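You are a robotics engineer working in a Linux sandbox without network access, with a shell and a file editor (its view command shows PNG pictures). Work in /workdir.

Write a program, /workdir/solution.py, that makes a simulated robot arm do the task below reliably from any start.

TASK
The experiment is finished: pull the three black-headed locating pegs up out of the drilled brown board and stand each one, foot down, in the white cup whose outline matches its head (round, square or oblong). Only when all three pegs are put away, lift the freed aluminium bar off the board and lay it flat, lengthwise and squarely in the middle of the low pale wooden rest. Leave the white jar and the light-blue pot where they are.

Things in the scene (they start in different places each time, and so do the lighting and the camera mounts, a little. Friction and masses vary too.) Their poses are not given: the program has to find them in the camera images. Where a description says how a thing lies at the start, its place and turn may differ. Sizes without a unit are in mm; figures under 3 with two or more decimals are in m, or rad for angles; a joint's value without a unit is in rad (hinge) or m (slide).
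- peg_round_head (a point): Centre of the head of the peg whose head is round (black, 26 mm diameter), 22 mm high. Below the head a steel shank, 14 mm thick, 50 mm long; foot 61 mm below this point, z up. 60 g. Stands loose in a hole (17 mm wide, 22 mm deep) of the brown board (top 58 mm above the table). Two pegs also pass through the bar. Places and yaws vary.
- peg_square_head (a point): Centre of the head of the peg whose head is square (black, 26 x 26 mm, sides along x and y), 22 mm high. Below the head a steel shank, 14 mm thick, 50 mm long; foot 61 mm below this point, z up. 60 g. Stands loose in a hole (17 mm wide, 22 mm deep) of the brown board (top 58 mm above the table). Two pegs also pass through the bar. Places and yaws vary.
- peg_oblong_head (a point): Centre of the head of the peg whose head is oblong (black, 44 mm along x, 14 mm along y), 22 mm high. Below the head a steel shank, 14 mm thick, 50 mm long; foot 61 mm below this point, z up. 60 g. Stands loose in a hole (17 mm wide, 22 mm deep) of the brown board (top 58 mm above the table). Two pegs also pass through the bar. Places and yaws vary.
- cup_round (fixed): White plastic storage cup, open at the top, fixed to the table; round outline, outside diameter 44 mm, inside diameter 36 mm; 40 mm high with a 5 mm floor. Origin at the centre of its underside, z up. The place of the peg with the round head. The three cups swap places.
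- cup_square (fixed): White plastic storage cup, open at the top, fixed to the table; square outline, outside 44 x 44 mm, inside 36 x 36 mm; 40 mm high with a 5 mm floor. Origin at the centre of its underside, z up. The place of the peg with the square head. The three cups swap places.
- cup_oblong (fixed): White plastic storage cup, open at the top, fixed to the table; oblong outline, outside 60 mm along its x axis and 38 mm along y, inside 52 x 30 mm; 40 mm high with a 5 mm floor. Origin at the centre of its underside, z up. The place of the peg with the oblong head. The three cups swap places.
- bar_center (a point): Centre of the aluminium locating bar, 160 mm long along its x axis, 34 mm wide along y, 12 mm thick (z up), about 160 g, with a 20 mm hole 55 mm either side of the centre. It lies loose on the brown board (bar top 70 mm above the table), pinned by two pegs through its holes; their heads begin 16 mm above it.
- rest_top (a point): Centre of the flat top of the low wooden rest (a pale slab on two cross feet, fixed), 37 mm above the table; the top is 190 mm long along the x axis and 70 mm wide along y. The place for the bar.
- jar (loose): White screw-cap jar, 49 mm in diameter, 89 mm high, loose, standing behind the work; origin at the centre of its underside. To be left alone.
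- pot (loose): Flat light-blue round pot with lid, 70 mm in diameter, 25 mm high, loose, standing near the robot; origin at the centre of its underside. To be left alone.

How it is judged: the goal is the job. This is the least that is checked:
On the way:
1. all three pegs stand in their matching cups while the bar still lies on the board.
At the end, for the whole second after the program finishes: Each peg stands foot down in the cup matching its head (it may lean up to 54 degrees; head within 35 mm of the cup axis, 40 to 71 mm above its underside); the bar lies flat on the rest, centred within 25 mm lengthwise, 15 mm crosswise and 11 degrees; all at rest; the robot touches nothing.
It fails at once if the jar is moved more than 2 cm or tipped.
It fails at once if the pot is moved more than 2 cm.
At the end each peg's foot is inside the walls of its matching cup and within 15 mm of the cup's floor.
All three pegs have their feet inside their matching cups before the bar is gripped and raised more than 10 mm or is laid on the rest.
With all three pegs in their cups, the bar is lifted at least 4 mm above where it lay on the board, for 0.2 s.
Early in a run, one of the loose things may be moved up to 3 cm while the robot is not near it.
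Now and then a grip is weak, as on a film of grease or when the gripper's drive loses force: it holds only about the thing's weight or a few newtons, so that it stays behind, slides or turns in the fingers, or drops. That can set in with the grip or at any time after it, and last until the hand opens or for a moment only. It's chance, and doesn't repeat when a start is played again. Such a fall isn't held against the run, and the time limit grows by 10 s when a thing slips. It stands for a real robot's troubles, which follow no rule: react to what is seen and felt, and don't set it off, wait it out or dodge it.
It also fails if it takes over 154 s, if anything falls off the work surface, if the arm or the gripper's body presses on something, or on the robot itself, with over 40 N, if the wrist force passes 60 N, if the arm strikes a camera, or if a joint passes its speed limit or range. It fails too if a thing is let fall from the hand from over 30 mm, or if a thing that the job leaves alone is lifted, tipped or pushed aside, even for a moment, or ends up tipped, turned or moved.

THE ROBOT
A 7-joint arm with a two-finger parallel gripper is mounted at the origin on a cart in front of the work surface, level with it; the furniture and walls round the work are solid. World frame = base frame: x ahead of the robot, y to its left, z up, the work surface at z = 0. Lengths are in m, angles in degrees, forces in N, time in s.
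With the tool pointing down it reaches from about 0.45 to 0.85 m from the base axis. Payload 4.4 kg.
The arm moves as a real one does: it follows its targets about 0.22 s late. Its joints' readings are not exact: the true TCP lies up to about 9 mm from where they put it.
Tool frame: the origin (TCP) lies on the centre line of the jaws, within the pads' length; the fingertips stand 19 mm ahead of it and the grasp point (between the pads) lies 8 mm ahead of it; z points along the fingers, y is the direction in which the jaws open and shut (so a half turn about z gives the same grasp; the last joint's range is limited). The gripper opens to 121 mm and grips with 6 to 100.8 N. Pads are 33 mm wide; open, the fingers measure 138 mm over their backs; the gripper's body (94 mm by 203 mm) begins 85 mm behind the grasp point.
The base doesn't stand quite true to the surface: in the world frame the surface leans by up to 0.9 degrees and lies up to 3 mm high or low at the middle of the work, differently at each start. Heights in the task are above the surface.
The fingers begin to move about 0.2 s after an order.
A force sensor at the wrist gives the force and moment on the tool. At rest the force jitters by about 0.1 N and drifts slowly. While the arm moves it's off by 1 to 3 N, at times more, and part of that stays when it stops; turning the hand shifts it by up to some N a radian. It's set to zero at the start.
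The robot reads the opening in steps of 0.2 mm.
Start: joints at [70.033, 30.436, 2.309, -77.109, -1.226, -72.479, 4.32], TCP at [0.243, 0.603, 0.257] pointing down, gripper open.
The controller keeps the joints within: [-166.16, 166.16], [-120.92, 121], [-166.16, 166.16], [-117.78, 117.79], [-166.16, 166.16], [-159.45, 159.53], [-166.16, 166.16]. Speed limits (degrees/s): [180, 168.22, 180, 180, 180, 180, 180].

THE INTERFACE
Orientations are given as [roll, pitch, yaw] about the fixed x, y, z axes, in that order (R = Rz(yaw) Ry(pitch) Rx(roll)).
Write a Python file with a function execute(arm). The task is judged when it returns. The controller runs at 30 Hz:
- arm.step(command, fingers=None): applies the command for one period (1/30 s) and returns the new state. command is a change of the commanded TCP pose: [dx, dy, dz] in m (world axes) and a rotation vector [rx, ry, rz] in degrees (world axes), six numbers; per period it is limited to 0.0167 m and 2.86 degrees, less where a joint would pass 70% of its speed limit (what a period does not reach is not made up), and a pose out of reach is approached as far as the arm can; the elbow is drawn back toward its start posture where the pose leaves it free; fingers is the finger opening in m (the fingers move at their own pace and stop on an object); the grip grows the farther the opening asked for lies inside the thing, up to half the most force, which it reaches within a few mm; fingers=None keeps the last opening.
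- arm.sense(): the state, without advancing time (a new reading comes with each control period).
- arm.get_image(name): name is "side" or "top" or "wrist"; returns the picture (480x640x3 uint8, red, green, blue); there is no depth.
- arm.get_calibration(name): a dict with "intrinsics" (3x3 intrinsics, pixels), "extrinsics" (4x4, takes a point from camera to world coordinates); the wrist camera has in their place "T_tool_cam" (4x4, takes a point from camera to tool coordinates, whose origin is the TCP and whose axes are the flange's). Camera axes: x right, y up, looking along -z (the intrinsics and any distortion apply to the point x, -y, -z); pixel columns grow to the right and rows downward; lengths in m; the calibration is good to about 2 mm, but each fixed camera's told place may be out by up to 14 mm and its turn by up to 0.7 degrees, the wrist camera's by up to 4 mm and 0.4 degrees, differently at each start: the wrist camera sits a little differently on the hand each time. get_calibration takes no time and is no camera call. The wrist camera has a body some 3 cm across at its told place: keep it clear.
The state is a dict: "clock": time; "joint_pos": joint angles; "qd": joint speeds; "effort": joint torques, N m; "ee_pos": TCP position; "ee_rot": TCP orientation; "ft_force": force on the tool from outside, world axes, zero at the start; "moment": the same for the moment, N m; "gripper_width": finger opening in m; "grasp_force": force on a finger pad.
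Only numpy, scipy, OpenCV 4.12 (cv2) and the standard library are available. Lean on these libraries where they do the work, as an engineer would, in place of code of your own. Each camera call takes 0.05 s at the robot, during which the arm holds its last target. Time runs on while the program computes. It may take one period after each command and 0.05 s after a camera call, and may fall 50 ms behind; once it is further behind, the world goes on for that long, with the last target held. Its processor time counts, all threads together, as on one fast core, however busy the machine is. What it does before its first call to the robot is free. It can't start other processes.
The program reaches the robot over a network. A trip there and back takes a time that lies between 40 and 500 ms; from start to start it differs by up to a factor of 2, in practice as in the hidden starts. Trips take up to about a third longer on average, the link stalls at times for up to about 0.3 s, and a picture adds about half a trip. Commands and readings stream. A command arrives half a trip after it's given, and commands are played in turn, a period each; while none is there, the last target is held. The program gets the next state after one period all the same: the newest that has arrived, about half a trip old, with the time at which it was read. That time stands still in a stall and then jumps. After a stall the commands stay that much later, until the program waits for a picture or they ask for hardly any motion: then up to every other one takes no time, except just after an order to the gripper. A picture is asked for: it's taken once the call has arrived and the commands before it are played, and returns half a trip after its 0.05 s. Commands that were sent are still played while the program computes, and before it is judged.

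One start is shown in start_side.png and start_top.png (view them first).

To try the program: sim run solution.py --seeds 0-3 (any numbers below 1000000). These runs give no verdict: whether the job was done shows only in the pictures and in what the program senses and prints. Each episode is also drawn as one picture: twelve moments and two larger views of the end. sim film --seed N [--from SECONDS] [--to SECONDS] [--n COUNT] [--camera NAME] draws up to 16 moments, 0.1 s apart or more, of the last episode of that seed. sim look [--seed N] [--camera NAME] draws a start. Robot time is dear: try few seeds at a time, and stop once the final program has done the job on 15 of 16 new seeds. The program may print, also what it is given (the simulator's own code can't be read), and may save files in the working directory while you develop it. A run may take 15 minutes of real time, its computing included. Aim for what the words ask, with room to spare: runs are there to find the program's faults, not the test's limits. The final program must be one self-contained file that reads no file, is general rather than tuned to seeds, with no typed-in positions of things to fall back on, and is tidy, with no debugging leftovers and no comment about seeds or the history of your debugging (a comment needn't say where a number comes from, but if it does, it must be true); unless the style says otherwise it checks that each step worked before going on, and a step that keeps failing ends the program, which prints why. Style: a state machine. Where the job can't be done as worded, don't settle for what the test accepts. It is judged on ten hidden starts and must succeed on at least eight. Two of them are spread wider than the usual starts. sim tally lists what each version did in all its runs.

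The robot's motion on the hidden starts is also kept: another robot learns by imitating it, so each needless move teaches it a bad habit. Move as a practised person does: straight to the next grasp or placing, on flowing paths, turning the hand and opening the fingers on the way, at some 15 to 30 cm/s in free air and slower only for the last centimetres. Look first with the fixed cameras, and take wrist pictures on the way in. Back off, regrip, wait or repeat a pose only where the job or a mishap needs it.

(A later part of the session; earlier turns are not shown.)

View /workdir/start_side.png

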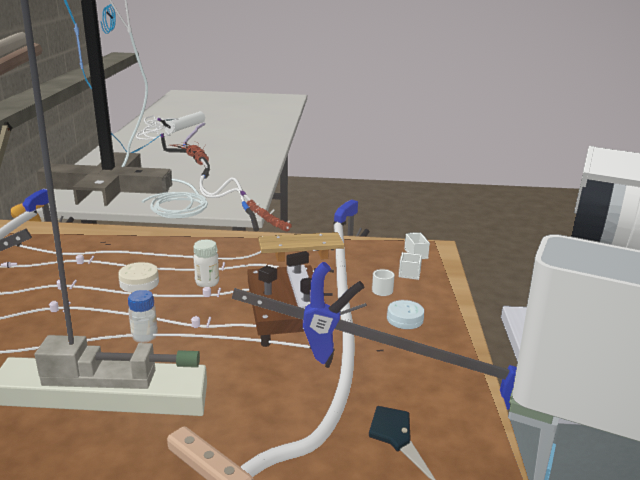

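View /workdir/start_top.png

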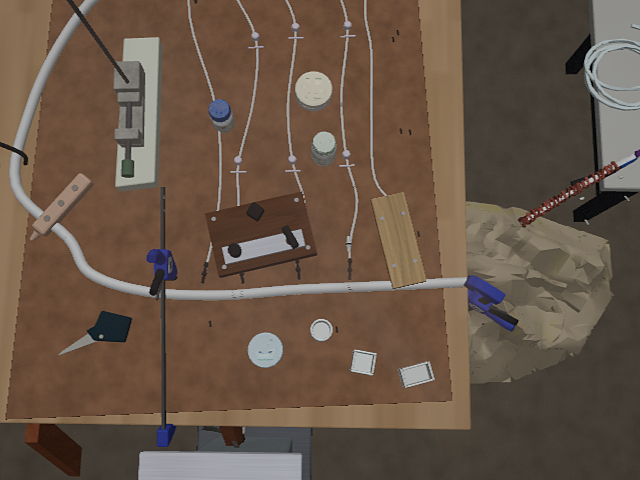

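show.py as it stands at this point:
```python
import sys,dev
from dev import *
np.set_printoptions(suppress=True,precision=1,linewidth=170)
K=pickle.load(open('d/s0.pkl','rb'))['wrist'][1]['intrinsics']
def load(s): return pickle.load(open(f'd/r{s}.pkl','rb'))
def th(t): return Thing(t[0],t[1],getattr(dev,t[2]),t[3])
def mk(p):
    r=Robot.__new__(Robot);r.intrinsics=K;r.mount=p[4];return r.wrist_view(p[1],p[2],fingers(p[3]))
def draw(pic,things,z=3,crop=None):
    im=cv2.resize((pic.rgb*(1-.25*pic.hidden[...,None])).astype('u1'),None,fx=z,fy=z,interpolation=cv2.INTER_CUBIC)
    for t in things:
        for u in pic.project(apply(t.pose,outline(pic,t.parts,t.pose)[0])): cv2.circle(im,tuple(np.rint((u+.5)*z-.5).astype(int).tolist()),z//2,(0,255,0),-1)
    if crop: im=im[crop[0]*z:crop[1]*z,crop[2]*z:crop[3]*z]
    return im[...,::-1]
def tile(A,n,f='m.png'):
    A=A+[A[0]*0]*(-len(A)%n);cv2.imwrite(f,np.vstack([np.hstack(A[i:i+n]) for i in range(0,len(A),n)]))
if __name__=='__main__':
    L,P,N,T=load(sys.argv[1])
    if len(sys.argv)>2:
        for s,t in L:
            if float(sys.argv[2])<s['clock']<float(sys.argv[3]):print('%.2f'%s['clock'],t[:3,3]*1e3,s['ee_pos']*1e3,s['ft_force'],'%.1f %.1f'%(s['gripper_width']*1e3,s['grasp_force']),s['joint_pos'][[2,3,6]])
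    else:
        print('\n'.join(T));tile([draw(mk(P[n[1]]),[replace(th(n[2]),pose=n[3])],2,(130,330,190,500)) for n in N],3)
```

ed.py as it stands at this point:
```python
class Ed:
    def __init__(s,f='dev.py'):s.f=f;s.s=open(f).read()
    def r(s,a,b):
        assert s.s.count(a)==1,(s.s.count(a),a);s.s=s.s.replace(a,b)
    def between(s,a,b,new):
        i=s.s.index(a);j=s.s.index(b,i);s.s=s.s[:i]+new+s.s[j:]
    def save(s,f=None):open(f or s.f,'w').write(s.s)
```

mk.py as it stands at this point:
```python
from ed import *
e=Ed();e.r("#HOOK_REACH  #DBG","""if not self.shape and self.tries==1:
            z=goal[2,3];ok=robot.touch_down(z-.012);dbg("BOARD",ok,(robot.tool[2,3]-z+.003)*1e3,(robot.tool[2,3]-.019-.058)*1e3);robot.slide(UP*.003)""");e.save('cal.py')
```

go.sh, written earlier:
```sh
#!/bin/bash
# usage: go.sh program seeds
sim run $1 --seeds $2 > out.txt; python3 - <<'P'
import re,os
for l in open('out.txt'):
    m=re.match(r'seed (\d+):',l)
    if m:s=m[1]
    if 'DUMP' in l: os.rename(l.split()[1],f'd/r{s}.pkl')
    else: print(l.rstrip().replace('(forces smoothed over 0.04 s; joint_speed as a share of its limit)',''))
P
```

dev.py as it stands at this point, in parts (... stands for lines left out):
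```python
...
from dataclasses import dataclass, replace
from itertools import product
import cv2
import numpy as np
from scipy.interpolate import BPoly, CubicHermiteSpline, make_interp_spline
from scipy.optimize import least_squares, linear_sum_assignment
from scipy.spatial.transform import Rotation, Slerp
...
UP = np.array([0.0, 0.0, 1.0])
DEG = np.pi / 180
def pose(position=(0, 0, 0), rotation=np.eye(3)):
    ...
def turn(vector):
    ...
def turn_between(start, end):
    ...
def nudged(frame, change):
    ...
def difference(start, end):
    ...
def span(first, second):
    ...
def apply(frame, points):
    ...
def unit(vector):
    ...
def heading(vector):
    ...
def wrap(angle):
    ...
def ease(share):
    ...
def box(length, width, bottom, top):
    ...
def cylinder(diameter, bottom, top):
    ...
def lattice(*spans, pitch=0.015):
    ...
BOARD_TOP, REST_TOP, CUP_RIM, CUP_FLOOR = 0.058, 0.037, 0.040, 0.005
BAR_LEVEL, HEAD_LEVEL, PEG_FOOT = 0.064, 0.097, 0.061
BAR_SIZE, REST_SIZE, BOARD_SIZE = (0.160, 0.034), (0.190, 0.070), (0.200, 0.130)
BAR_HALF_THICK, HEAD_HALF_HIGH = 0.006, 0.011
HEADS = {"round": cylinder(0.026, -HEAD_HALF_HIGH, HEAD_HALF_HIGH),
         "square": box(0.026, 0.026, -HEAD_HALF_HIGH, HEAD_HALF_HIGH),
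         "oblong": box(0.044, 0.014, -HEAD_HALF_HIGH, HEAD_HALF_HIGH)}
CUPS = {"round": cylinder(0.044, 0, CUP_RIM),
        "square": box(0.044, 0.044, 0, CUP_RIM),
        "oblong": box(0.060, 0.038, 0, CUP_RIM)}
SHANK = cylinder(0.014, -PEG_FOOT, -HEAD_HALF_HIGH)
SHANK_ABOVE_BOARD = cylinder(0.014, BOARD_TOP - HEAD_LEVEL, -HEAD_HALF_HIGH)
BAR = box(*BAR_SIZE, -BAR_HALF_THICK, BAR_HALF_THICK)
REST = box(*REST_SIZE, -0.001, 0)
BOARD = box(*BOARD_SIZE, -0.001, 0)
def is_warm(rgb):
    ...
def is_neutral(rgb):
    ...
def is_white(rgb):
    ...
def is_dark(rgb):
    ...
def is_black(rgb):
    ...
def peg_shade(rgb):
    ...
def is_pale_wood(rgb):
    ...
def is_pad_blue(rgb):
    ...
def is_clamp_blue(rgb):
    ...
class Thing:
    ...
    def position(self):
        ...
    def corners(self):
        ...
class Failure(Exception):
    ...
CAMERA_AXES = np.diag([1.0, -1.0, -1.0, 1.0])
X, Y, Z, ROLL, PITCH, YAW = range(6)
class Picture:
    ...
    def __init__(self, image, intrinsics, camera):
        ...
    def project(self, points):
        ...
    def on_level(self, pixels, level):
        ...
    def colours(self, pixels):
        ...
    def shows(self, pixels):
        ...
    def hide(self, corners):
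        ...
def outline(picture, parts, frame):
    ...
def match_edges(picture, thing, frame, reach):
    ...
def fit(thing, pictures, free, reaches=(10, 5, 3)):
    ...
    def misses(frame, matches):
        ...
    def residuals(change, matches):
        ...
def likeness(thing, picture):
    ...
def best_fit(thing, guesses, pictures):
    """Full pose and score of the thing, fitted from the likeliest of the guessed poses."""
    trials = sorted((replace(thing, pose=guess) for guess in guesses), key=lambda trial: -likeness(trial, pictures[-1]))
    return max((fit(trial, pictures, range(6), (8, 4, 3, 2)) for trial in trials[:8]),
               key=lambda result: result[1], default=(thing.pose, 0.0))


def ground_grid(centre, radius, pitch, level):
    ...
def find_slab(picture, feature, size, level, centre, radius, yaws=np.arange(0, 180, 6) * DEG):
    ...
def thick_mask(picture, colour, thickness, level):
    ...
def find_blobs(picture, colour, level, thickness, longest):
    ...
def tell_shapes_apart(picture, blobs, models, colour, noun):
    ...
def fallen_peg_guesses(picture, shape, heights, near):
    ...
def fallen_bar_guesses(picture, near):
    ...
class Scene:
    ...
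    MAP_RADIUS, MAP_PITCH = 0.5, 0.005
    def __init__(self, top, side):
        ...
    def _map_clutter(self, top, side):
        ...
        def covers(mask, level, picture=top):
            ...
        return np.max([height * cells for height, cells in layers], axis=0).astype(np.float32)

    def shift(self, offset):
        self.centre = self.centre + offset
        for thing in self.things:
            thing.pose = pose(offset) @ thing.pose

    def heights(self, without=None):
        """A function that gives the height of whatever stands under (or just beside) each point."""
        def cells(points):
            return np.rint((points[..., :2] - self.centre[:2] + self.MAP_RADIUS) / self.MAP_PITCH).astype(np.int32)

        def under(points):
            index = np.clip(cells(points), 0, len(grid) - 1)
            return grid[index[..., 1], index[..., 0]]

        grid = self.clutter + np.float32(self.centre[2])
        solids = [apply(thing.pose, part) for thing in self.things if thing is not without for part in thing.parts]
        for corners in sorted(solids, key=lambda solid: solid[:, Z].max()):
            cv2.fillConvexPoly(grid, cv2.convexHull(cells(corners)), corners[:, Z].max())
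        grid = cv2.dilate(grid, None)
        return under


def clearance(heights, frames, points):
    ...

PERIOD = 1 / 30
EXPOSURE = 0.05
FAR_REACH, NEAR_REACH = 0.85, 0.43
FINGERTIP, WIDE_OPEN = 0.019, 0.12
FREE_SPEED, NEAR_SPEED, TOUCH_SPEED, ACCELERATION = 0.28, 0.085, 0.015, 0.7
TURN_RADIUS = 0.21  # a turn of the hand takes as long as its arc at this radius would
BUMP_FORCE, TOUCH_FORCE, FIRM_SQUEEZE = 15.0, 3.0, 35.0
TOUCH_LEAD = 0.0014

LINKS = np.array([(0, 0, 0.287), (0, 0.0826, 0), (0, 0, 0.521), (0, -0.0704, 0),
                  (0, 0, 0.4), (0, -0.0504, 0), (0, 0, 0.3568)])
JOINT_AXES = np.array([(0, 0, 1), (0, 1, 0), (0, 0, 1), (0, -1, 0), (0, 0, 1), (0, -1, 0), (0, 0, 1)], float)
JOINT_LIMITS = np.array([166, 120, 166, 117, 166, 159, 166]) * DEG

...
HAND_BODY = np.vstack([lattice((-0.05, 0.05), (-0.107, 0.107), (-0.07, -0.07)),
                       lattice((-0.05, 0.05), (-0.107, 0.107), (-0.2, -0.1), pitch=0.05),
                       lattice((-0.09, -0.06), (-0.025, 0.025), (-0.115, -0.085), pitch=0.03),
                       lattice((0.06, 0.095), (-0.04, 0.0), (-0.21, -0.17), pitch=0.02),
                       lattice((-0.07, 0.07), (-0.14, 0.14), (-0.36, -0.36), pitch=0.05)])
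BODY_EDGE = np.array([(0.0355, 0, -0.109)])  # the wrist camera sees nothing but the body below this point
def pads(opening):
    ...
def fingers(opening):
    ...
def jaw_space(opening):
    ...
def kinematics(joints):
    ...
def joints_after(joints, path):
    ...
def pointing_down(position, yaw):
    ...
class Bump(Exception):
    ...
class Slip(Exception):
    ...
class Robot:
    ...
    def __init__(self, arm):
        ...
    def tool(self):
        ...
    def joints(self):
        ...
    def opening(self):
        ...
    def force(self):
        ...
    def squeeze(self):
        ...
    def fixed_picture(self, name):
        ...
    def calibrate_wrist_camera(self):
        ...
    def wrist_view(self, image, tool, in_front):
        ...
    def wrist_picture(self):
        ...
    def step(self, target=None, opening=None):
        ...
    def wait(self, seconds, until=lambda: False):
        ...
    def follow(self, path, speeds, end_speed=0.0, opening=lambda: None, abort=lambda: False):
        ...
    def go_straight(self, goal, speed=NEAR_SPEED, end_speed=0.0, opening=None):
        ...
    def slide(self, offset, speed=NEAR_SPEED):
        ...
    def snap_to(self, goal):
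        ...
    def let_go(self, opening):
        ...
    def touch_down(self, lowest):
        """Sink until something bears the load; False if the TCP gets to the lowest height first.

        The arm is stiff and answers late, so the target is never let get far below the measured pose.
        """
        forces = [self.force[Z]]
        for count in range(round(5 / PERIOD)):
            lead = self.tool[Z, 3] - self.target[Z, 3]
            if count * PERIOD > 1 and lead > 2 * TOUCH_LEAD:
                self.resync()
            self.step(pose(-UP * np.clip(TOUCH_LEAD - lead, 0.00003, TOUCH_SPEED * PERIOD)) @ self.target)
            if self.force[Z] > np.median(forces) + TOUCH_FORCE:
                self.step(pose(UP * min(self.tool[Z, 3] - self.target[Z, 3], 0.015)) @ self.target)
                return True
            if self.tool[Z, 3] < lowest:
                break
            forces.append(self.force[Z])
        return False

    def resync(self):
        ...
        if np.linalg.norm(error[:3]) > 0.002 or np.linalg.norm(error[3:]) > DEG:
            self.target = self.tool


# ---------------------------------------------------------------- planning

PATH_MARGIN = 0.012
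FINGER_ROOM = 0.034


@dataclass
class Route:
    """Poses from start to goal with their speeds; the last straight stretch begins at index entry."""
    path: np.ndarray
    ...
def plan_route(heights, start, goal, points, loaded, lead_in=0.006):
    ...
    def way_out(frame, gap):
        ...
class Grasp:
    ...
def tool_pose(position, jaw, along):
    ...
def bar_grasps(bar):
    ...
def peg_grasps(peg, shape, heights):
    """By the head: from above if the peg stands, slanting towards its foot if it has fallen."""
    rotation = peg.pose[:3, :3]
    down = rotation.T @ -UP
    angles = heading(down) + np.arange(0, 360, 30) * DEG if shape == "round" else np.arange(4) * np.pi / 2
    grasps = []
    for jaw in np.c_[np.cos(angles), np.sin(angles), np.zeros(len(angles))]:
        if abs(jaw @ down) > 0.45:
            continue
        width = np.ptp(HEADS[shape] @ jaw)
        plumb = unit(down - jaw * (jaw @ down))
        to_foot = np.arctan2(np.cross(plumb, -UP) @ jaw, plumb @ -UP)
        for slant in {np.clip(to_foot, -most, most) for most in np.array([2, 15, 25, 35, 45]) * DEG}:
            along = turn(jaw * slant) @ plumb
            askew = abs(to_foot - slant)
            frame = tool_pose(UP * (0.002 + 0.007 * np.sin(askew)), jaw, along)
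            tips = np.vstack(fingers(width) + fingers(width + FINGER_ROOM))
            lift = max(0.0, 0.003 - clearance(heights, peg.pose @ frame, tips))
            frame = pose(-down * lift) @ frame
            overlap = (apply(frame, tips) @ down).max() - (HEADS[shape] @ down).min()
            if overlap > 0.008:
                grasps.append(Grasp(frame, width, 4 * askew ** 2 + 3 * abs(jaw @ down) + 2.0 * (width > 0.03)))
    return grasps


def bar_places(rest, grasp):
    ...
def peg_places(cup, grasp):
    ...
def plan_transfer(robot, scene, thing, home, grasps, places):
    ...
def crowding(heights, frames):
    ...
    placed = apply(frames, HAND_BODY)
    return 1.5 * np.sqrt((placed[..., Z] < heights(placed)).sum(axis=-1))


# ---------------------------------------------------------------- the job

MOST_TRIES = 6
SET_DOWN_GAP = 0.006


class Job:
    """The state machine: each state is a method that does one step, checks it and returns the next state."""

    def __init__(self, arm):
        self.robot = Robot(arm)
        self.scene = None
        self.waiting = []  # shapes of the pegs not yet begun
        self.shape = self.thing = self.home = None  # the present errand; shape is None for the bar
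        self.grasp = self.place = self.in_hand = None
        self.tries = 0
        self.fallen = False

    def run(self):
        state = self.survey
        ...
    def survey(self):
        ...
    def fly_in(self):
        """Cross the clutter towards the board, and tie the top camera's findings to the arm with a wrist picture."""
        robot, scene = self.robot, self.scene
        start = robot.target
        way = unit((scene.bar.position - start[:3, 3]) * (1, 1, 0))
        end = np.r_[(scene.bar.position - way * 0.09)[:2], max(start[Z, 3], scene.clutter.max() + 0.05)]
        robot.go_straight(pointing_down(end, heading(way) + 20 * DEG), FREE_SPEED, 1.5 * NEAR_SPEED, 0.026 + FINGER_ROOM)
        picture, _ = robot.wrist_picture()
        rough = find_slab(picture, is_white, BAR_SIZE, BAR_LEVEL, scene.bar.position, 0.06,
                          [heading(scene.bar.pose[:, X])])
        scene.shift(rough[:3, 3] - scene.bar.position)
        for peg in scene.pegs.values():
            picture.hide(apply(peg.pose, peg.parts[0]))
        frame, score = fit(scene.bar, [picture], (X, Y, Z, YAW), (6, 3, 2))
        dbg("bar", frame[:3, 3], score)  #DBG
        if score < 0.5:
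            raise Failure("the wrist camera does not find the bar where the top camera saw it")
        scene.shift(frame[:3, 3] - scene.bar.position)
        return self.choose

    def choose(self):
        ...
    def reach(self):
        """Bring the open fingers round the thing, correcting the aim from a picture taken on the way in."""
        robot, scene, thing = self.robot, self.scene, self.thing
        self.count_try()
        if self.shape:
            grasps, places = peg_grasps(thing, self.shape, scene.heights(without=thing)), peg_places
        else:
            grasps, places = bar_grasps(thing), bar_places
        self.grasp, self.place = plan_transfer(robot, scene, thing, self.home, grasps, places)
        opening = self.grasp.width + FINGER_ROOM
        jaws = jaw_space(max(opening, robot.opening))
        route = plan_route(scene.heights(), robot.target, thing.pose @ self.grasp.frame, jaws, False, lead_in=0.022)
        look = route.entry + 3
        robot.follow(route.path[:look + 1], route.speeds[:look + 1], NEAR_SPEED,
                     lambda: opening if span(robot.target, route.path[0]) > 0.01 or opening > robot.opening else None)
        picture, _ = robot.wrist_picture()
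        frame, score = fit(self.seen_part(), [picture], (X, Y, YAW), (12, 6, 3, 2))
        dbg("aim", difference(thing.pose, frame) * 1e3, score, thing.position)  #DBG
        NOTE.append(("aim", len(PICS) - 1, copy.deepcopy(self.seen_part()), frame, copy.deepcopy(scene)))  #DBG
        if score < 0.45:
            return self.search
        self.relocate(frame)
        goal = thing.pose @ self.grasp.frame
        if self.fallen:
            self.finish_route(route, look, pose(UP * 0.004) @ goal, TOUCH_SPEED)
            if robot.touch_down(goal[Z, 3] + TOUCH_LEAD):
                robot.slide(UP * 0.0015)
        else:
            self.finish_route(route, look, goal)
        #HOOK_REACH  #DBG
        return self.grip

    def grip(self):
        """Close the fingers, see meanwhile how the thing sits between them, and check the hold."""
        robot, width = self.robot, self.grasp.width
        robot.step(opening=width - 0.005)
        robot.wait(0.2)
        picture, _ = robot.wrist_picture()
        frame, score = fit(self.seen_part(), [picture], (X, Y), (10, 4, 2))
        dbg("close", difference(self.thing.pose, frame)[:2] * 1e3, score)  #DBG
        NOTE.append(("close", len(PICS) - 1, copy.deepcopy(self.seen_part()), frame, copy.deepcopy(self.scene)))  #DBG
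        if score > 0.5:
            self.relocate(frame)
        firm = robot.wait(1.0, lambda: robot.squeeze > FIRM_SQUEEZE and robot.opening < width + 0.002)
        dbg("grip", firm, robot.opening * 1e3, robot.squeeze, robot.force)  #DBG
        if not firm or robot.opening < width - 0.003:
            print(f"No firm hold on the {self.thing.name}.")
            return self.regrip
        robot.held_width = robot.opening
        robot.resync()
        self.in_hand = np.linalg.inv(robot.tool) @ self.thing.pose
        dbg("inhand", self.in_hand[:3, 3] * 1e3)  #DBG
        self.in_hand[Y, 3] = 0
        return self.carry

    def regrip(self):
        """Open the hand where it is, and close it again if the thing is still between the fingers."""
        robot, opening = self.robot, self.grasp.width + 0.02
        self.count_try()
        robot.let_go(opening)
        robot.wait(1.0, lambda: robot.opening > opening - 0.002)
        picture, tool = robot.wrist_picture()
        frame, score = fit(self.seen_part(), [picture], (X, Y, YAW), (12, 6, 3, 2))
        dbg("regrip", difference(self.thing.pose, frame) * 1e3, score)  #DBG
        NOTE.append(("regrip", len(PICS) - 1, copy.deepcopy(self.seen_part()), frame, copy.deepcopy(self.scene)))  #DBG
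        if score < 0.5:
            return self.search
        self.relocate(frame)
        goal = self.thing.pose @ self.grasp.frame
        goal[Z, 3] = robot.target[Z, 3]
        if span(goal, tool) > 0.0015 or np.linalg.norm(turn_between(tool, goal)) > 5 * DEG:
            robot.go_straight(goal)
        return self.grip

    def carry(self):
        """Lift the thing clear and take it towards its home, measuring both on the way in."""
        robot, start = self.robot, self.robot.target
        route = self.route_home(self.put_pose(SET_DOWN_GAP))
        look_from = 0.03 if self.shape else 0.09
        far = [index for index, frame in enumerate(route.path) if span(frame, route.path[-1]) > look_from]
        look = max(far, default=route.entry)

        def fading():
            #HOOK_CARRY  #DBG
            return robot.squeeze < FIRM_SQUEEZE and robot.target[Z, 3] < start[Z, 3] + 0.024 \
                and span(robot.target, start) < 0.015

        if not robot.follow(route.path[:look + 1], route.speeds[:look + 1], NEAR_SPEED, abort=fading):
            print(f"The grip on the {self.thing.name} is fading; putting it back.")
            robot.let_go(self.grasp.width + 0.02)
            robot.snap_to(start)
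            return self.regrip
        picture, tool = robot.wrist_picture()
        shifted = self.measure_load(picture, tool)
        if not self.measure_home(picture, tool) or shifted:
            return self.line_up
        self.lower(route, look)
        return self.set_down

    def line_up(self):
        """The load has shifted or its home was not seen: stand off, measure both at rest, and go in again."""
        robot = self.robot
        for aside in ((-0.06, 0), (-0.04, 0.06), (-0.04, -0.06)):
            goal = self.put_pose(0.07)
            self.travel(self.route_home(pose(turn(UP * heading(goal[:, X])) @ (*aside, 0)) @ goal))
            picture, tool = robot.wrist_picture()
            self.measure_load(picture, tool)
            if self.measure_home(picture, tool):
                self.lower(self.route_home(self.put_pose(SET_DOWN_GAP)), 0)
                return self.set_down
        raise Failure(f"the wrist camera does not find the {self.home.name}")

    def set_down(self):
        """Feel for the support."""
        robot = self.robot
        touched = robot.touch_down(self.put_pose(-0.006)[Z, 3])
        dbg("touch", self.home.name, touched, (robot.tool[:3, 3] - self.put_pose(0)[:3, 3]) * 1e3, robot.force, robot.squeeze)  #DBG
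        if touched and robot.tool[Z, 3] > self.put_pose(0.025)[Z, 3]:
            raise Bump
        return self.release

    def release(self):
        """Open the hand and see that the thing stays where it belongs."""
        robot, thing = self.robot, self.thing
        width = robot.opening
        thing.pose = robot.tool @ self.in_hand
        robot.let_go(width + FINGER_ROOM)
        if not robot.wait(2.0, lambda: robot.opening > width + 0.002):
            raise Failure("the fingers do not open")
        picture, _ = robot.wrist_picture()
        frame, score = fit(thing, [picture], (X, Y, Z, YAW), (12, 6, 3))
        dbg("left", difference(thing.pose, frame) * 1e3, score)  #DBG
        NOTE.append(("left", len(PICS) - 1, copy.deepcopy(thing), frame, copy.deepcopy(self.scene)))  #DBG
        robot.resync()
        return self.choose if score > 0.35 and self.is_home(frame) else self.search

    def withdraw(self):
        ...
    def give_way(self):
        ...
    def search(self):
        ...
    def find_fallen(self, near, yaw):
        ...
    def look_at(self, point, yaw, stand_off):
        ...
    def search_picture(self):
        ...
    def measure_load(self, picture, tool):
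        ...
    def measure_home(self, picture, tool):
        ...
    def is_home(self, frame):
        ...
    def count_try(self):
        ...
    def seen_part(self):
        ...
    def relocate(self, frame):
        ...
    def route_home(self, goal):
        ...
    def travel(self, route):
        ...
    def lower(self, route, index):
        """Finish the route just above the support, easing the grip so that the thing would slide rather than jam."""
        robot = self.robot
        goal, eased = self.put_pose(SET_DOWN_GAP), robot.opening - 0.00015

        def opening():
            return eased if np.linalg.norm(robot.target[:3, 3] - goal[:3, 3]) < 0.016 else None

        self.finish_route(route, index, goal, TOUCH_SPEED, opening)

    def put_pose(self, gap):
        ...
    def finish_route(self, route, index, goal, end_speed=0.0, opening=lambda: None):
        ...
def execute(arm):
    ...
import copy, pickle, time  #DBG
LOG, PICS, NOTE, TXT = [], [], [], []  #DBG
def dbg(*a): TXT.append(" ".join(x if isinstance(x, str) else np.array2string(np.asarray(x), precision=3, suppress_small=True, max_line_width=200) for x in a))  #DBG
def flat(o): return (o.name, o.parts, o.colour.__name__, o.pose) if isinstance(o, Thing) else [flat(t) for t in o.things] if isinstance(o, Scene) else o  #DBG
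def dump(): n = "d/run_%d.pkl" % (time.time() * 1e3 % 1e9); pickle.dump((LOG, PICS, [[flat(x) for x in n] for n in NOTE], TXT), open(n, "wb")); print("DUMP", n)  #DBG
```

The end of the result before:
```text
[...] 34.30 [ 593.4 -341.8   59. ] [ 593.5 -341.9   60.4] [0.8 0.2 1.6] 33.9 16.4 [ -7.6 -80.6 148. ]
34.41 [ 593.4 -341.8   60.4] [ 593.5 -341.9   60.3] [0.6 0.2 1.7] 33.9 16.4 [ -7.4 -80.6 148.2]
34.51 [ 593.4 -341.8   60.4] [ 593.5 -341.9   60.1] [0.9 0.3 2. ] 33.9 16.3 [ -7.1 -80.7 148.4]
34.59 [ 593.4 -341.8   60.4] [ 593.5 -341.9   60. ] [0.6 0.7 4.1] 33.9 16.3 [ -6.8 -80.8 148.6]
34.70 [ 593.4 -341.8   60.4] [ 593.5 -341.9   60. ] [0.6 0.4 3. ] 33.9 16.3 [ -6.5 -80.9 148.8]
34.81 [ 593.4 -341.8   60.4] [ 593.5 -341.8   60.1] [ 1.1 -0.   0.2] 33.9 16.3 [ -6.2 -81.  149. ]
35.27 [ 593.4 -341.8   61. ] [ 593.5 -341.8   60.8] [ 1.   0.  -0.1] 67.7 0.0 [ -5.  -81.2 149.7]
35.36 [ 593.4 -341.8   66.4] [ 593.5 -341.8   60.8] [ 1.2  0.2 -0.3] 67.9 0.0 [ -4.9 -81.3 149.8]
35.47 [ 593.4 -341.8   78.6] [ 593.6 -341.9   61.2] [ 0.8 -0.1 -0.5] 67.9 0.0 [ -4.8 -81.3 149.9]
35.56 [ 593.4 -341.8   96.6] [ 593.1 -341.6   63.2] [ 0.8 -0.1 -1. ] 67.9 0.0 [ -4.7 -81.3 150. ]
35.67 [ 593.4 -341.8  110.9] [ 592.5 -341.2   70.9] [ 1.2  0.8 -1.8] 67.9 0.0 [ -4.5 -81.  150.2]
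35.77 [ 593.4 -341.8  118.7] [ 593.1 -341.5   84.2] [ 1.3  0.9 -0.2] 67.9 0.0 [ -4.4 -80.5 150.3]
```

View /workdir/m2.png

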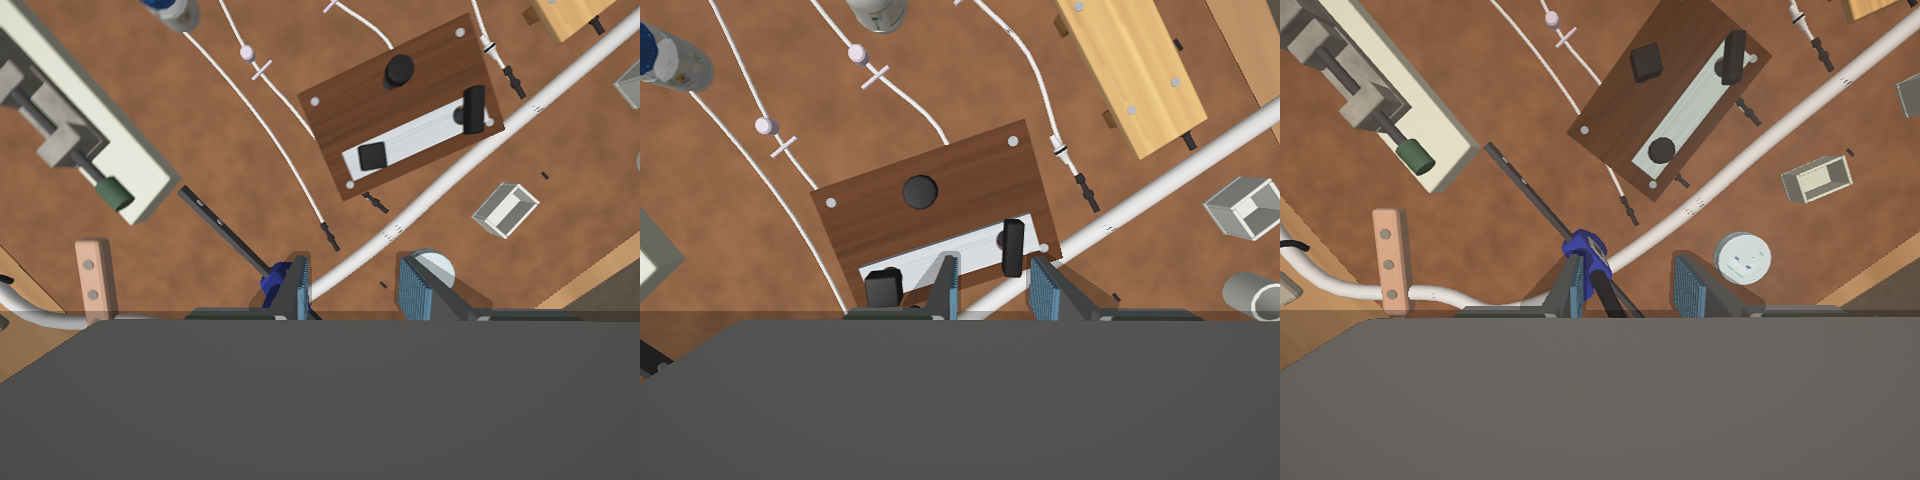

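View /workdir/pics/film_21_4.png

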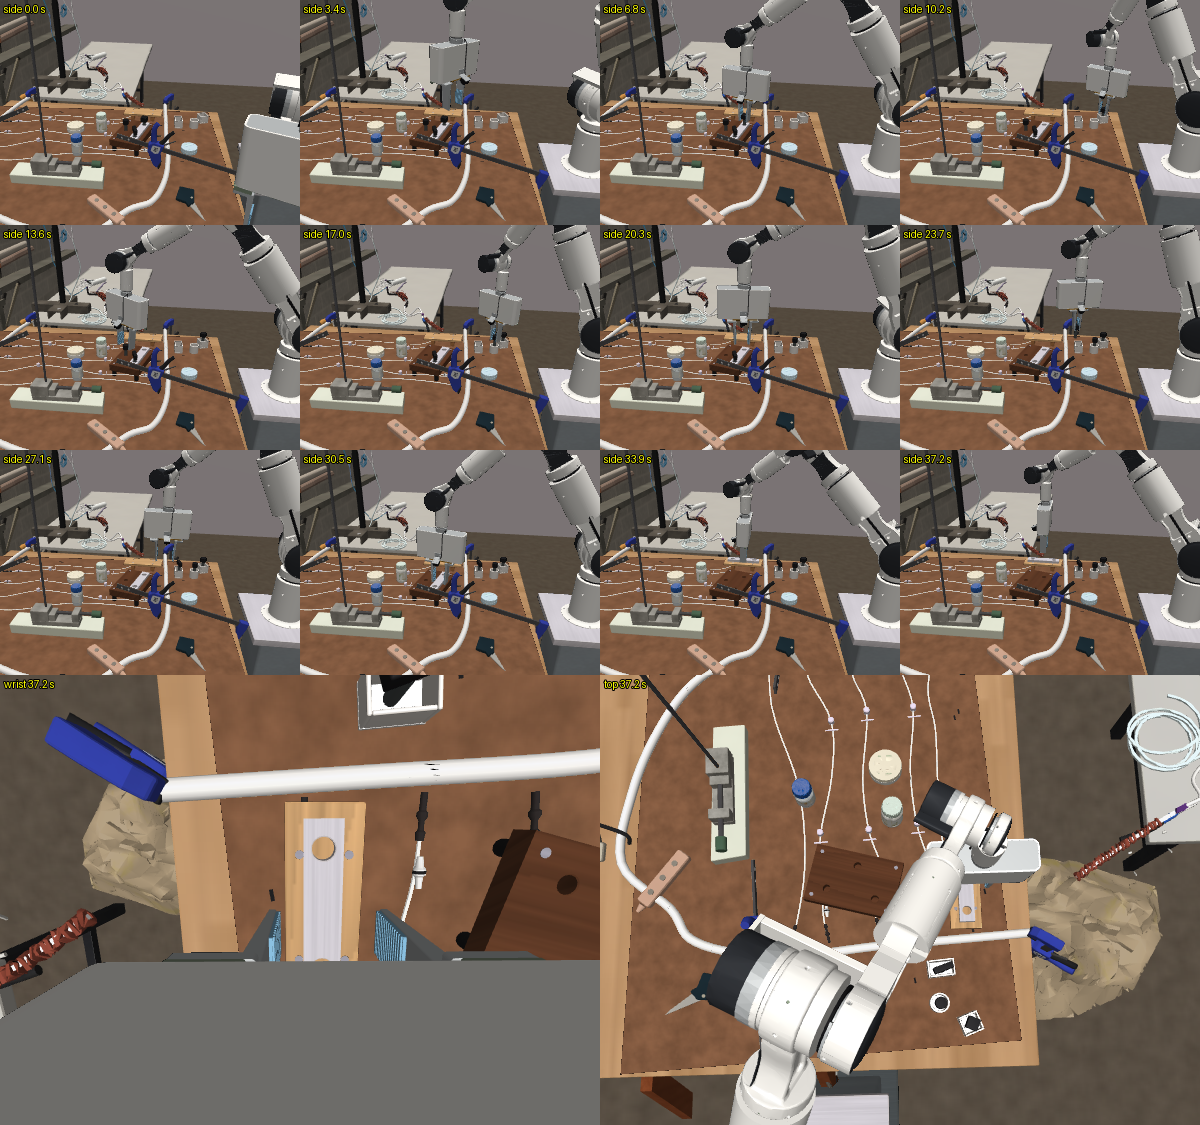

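```bash
cd /workdir; cat > t9.py <<'E'
from show import *
for sd,truth in ((1,-3.2),(3,-4.0),(4,-.1)):
    L,P,N,T=load(sd);o=''
    for n in N:
        if n[0] in('aim','close'):
            t=replace(th(n[2]),pose=n[3]);pic=mk(P[n[1]]);f,s=fit(t,[pic],(X,Y,Z,YAW),(6,3,2));o+='\n %s %s %.1f'%(n[0],t.name,(f[2,3]-(.064 if t.name=='bar' else .097))*1e3-truth)
            if n[0]=='close':
                f,s=fit(t,[pic,mk(P[n[1]-1])],(X,Y,Z,YAW),(6,3,2));o+=' two %.1f'%((f[2,3]-(.064 if t.name=='bar' else .097))*1e3-truth)
                f,s=fit(t,[pic,mk(P[0])],(X,Y,Z,YAW),(6,3,2));o+=' +fly %.1f'%((f[2,3]-(.064 if t.name=='bar' else .097))*1e3-truth)
            if t.name!='bar':
                for q in n[4][6:]:pic.hide(apply(q[3],1.25*q[1][0]))
                b=th(n[4][2]);v=pic.shows(pic.project(b.corners())).mean();f,s=fit(b,[pic],(X,Y,Z,YAW),(8,3,2));o+='   bar %.1f v%.2f'%((f[2,3]-.064)*1e3-truth,v)
    print(sd,o)
E
python3 t9.py
```

```text
1 
 aim oblong peg -5.7   bar -6.5 v0.50
 close oblong peg -8.2 two -6.6 +fly 0.2   bar -4.0 v0.25
 aim round peg -1.6   bar 3.2 v0.50
 close round peg -3.9 two -5.8 +fly -2.2   bar 1.9 v0.50
 aim square peg -3.2   bar 0.3 v0.75
 close square peg -4.4 two -4.4 +fly -6.0   bar -2.5 v0.75
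 aim bar 1.7
 close bar 2.0 two -0.6 +fly 0.7
3 
 aim round peg -7.0   bar -5.0 v0.50
 close round peg -5.9 two -6.0 +fly -4.1   bar -4.0 v0.38
 aim oblong peg -7.3   bar -4.3 v0.75
 close oblong peg -5.7 two -2.4 +fly -20.5   bar -1.3 v0.50
 aim square peg -7.2   bar 1.3 v0.75
 close square peg -3.9 two -5.6 +fly -8.9   bar 0.7 v1.00
 aim bar 1.2
 close bar 0.5 two 0.4 +fly -8.0
4 
 aim square peg 0.9   bar 11.9 v0.50
 close square peg -5.7 two -3.8 +fly -1.3   bar 3.5 v0.50
 aim round peg -8.7   bar -5.1 v0.50
 close round peg -5.9 two -6.9 +fly -8.0   bar 2.2 v0.50
 aim oblong peg -5.4   bar -4.5 v0.50
 close oblong peg -10.6 two -9.4 +fly -6.8   bar -0.2 v0.50
 aim bar 3.1
 close bar 2.1 two 2.1 +fly -5.2
```

```bash
cd /workdir; python3 - <<'E'
from ed import *
e=Ed()
e.between("        picture, _ = robot.wrist_picture()\n        rough","        return self.choose\n\n    def choose",'''        scene.register(robot.wrist_picture()[0])
''')
e.r("way * 0.09)","way * 0.07)")
e.r('''    def heights(self, without''','''    def register(self, picture):
        """Shift the whole scene to where a wrist picture shows the pegs and the bar."""
        pegs = [replace(peg, parts=[peg.parts[0], SHANK_ABOVE_BOARD]) for peg in self.pegs.values()]

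        def moved(offset):
            return [replace(peg, pose=pose(offset) @ peg.pose) for peg in pegs]

        offsets = [blob[:3, 3] - peg.position for blob in find_blobs(picture, is_dark, HEAD_LEVEL, 0.009, 0.07)
                   for peg in pegs if span(blob, peg.pose) < 0.06]
        rough = max(offsets, key=lambda offset: sum(likeness(peg, picture) for peg in moved(offset)), default=UP * 0)
        fits = [fit(peg, [picture], (X, Y), (8, 3)) for peg in moved(rough)]
        if np.median([score for _, score in fits]) < 0.5:
            raise Failure("the wrist camera does not find the pegs where the top camera saw them")
        self.shift(np.median([frame[:3, 3] - peg.position for (frame, _), peg in zip(fits, pegs)], axis=0))
        for (frame, _), peg in zip(fits, pegs):
            picture.hide(apply(frame, peg.parts[0]))
        frame, score = fit(self.bar, [picture], (X, Y, Z, YAW), (6, 3, 2))
        dbg("bar", frame[:3, 3] * 1e3, (frame[:3, 3] - self.bar.position) * 1e3, score, [s for _, s in fits])  #DBG
        if score > 0.6 and np.linalg.norm(frame[:3, 3] - self.bar.position) < 0.018:
            self.shift(frame[:3, 3] - self.bar.position)

    def heights(self, without''')
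e.r("TOUCH_LEAD = 0.0014","TOUCH_LEAD = 0.002")
e.r("15.0, 3.0, 35.0","15.0, 2.0, 35.0")
e.r("np.median(forces) + TOUCH_FORCE:","np.median(forces) + TOUCH_FORCE + 300 * lead:  # the sensor errs more at speed")
e.r("UP * (0.002 + 0.007 * np.sin(askew))","UP * (0.005 + 0.005 * np.sin(askew))")
e.r("SET_DOWN_GAP = 0.006","SET_DOWN_GAP = 0.0075  # where feeling for the support begins, until a first touch tells better")
e.r("robot.opening - 0.00015","min(robot.opening, self.grasp.width - 0.0002) - 0.00018")
e.s=e.s.replace("self.put_pose(SET_DOWN_GAP)","self.put_pose(self.gap)")
e.r("        self.fallen = False\n\n    def run","        self.fallen = False\n        self.gap = self.learned_gap = SET_DOWN_GAP\n\n    def run")
e.r("        self.count_try()\n        if self.shape:\n            grasps","        self.count_try()\n        self.gap = self.learned_gap if self.shape and not self.fallen else SET_DOWN_GAP\n        if self.shape:\n            grasps")
e.between("        touched = robot.touch_down(self.put","        return self.release",'''        touched = robot.touch_down(self.put_pose(min(self.gap - 0.005, 0))[Z, 3])
        gap = robot.tool[Z, 3] - self.put_pose(0)[Z, 3]
        dbg("touch", self.home.name, touched, self.gap * 1e3, gap * 1e3, robot.force, robot.squeeze)  #DBG
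        if gap > 0.025:
            raise Bump
        if touched and not self.fallen:
            self.learned_gap = np.clip(gap + 0.001, 0.002, 0.01)
''')
e.r('"""Feel for the support."""','"""Feel for the support, sinking no more than a few millimetres past where it should be."""')
e.r("robot.let_go(width + FINGER_ROOM)","robot.let_go(width + RELEASE_ROOM)")
e.s=e.s.replace("self.grasp.width + 0.02","self.grasp.width + RELEASE_ROOM")
e.r("FINGER_ROOM = 0.034","FINGER_ROOM, RELEASE_ROOM = 0.034, 0.02")
e.r("span(robot.target, route.path[0]) > 0.01 or opening > robot.opening else None","span(robot.target, route.path[0]) > 0.01 or self.tries > 1 else None")
e.r('''        self.relocate(frame)
        goal = thing.pose @ self.grasp.frame
''','''        self.relocate(frame)
        if not self.shape and not self.fallen:
            # The bar's apparent width tells its height somewhat better than the first picture did.
            change = difference(thing.pose, fit(thing, [picture], (X, Y, Z), (3, 2))[0])
            thing.pose = nudged(thing.pose, change * min(0.65, 0.007 / max(abs(change[Z]), 1e-6)))
            dbg("barz", change[Z] * 1e3)  #DBG
        goal = thing.pose @ self.grasp.frame
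''')
# plausible heights only when searching
e.r('''    return max((fit(trial, pictures, range(6), (8, 4, 3, 2)) for trial in trials[:8]),
               key''','''    fits = [fit(trial, pictures, range(6), (8, 4, 3, 2)) for trial in trials[:8]]
    return max(((frame, score) for frame, score in fits if -0.03 < frame[Z, 3] < 0.125),
               key''')
e.save()
E
cat > mk.py <<'E'
from ed import *
import sys
e=Ed()
# test only: ease the fingers off at a random point of one carry, to exercise the recovery
e.r("#HOOK_CARRY  #DBG","""if not DROP and len(self.waiting)+(self.shape is not None)==WHICH and span(robot.target,start)>FRAC*span(start,route.path[-1]):
                DROP.append(1);dbg("FORCED",FRAC);robot.step(opening=robot.opening+.002)
            if DROP and len(DROP)<12:
                DROP.append(1)
            if len(DROP)>1 and len(DROP)<100 and robot.squeeze<1:
                DROP.extend([1]*100);robot.held_width=None;raise Slip""")
e.s+="import random\nDROP=[];WHICH=%s;FRAC=random.uniform(.02,.45)\n"%sys.argv[1]
e.save('drop.py')
E
python3 mk.py "3"; ./go.sh dev.py 2; ./go.sh drop.py 5-6;  for i in 2 6 5; do echo == $i; python3 show.py $i | grep -v -E "^(pic|sync|==|inhand|close|pads)"; done
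```

```text
seed 2: ran (43.02 s, 0.72 s of it while the program computed)
  peaks : {'wrist_N': 18.89, 'joint_speed': 0.35}
  printed:
    The grip on the oblong peg is fading; putting it back.
    The grip on the round peg is fading; putting it back.
    The grip on the round peg is fading; putting it back.
    Done: the pegs stand in their cups and the bar lies on the rest.
seed 2 drawn, picture: /workdir/pics/film_22_2.png
1 run
seed 5: ran (16.88 s, 0.93 s of it while the program computed)
  peaks : {'wrist_N': 1.99, 'joint_speed': 0.35}
  printed:
    The oblong peg slipped out of the fingers.
    Stopped: the oblong peg lies where the hand cannot take it to the oblong cup.
seed 6: ran (48.17 s, 1.28 s of it while the program computed)
  peaks : {'wrist_N': 15.05, 'joint_speed': 0.6}
  printed:
    The oblong peg slipped out of the fingers.
    Done: the pegs stand in their cups and the bar lies on the rest.
seed 5 drawn, picture: /workdir/pics/film_24_5.png
seed 6 drawn, picture: /workdir/pics/film_24_6.png
2 run
== 2
bar [ 535.435 -103.562   62.944] [-0.993 -1.437 -1.056] 0.971 [0.796 0.755 0.63 ]
plan oblong peg 1.8 0.014 -32.308 -120.104 0. 2.696 0. 0.
aim [ 3.826  2.275  0.     0.     0.    -1.979] 0.773 [ 0.521 -0.158  0.096]
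grip True 13.832 50.385 [-0.963  0.093  3.084]
regrip [ 0.154 -0.159  0.     0.     0.    25.767] 0.772
grip True 13.832 50.399 [-0.429 -0.454 -0.187]
load 0.547 0.547 [0.012 0.    0.    0.    0.    0.   ]
home [  1.389   4.705  -6.189   0.      0.    -31.395] 0.978 [ 0.385 -0.149 -0.007]
touch oblong cup True 7.5 6.973 [-0.28   0.455  7.361] 14.279
left [-2.632 -2.542 13.951 -0.    -0.    35.534] 0.546
still there 0.568
look1 [ 0.382 -0.15   0.062] [0.085 0.021 0.996] 0.805
look2 [ 0.383 -0.15   0.068] [ 0.045 -0.078  0.996] 0.844
plan round peg 0.155 0.026 -127.729 -133.523 0. 0. 0. 0.
aim [ 3.555  1.651  0.     0.     0.    57.04 ] 0.843 [ 0.598 -0.119  0.096]
grip True 25.116 50.409 [-0.169  0.267  0.086]
regrip [   0.356    0.027    0.       0.       0.    1022.356] 0.666
grip True 25.116 50.336 [-0.327  0.206 -0.832]
regrip [ 1.069 -0.542  0.     0.     0.    70.612] 0.676
grip True 25.116 50.447 [-0.255  0.43  -0.291]
load 0.483 0.483 [-0.112  0.     0.     0.     0.     0.   ]
home [  6.02    8.758  -7.9     0.      0.    617.618] 0.878 [ 0.317 -0.343 -0.009]
touch round cup True 7.973 5.28 [-1.393  0.778 12.387] 25.527
left [  2.796   4.195 -10.267  -0.      0.     39.965] 0.711
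plan square peg 0.253 0.026 -118.442 -125.426 0. 0. 0. 0.
aim [3.727 0.045 0.    0.    0.    2.13 ] 0.593 [ 0.549 -0.049  0.096]
grip True 25.844 50.278 [-0.72   0.084  2.495]
load 0.493 0.493 [-0.109  0.     0.     0.     0.     0.   ]
home [  9.334  14.681  -5.663   0.      0.    -11.827] 0.994 [ 0.416 -0.363 -0.007]
touch square cup True 6.28 2.335 [-0.774  0.833  5.83 ] 17.575
left [ 1.579  3.7   -9.794 -0.    -0.    -6.021] 0.748
plan bar 1.497 0.034 -104.448 -179.704 0. 0. 0. 0.
aim [2.733 2.098 0.    0.    0.    2.636] 0.99 [ 0.535 -0.104  0.063]
barz 1.257
grip True 33.488 50.497 [-0.622  0.188  3.551]
load 0.857 0.857 [0.094 0.    0.    0.    0.    0.   ]
home [ 4.419  2.719 -8.422  0.     0.    -0.468] 0.952 [ 0.611 -0.333  0.028]
touch rest True 7.5 7.76 [-0.102  0.546  2.246] 21.433
left [-0.776  0.17  -2.166  0.    -0.    -2.264] 0.951
== 6
bar [551.71  -90.084  63.652] [-1.491 -0.364 -0.348] 0.993 [0.818 0.859 0.681]
plan oblong peg 0.872 0.014 -121.486 -125.809 0. 2.429 0. 0.
aim [  4.826 -12.147   0.      0.      0.      9.261] 0.893 [ 0.547 -0.145  0.097]
grip True 13.832 50.311 [-0.264 -0.954 -0.374]
FORCED 0.192
still there 0.
look1 [ 0.416 -0.249  0.02 ] [-0.337 -0.889  0.31 ] 0.965
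look2 [ 0.417 -0.249  0.025] [-0.338 -0.895  0.29 ] 0.821
plan oblong peg 3.886 0.014 -111.689 -139.499 45.005 28.318 0. 0.
aim [ 6.101 11.983  0.    -0.    -0.     1.982] 0.591 [ 0.417 -0.249  0.025]
grip True 13.65 50.226 [-0.403 -0.821 -0.124]
load 0.925 0.925 [-0.027  0.     0.     0.     0.     0.   ]
home [10.742  1.941 -6.351  0.     0.    13.702] 0.948 [ 0.287 -0.307 -0.007]
touch oblong cup True 7.5 7.032 [0.566 0.18  8.324] 19.43
left [-0.285  0.184 -0.561  0.    -0.     9.599] 0.942
plan square peg 0.392 0.026 -123.718 -117.817 0. 0. 0. 0.
aim [   -1.159   -14.644     0.        0.        0.    -1055.217] 0.294 [ 0.555 -0.035  0.097]
still there 0.214
look1 [ 0.557 -0.05   0.079] [-0.073 -0.046  0.996] 0.963
look2 [ 0.56  -0.05   0.099] [ 0.064 -0.057  0.996] 0.911
plan square peg 0.451 0.026 -125.933 -132.817 4.917 0. 0. 0.
aim [-0.042  0.456  0.     0.     0.    19.743] 0.712 [ 0.56  -0.05   0.099]
grip True 26.208 49.648 [-1.563 -0.54   0.634]
load 0.401 0.401 [-0.164  0.     0.     0.     0.     0.   ]
home [ 7.981 -1.093 -0.103  0.     0.    -0.879] 0.989 [ 0.395 -0.286 -0.   ]
touch square cup True 7.5 4.073 [-1.168  0.243  9.658] 32.352
left [ 1.826 -1.536 -1.219 -0.    -0.     2.12 ] 0.89
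plan round peg 0.194 0.026 -123.108 -118.035 0. 3.733 0. 0.
aim [   4.398  -15.023    0.       0.       0.    1089.725] 0.821 [ 0.616 -0.094  0.097]
grip True 25.116 50.444 [-1.267 -0.741  1.524]
load 0.743 0.743 [-1.596  0.     0.     0.     0.     0.   ]
home [  3.316  -8.721  -3.067   0.      0.    188.265] 0.959 [ 0.373 -0.178 -0.003]
touch round cup True 7.5 6.753 [-0.332 -0.469 11.014] 21.015
left [  -3.312    3.069   -2.003   -0.       0.    -897.827] 0.73
plan bar 1.748 0.034 -93.943 -5.962 0. 0. 0. 0.
aim [  0.52   -0.042   0.      0.      0.    -13.837] 0.687 [ 0.552 -0.09   0.064]
barz 5.526
grip True 33.488 50.399 [-1.708  0.229  5.12 ]
load 0.432 0.432 [0.129 0.    0.    0.    0.    0.   ]
home [ -6.969  -5.58   -5.037   0.      0.    -45.639] 0.852 [ 0.574 -0.329  0.032]
touch rest True 7.5 8.611 [-0.434 -0.072  1.689] 20.262
left [ 0.167 -0.349 -4.199  0.    -0.     8.396] 0.83
== 5
bar [567.976 -67.754  62.104] [-1.623 -0.574 -1.896] 0.993 [0.742 0.841 0.667]
plan oblong peg 1.061 0.014 -156.754 -152.637 0. 0. 0. 0.
aim [ 5.652 -2.052  0.     0.     0.    33.355] 0.867 [ 0.559 -0.122  0.095]
grip True 13.832 50.349 [ 0.274 -0.876  0.   ]
FORCED 0.076
still there 0.
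look1 [ 0.565 -0.125  0.095] [0. 0. 1.] 0.
look1 [ 0.565 -0.125  0.095] [0. 0. 1.] 0.
look1 [ 0.525 -0.228  0.002] [-0.293 -0.954  0.057] 0.958
look2 [ 0.526 -0.225 -0.002] [-0.284 -0.957 -0.055] 0.771
```

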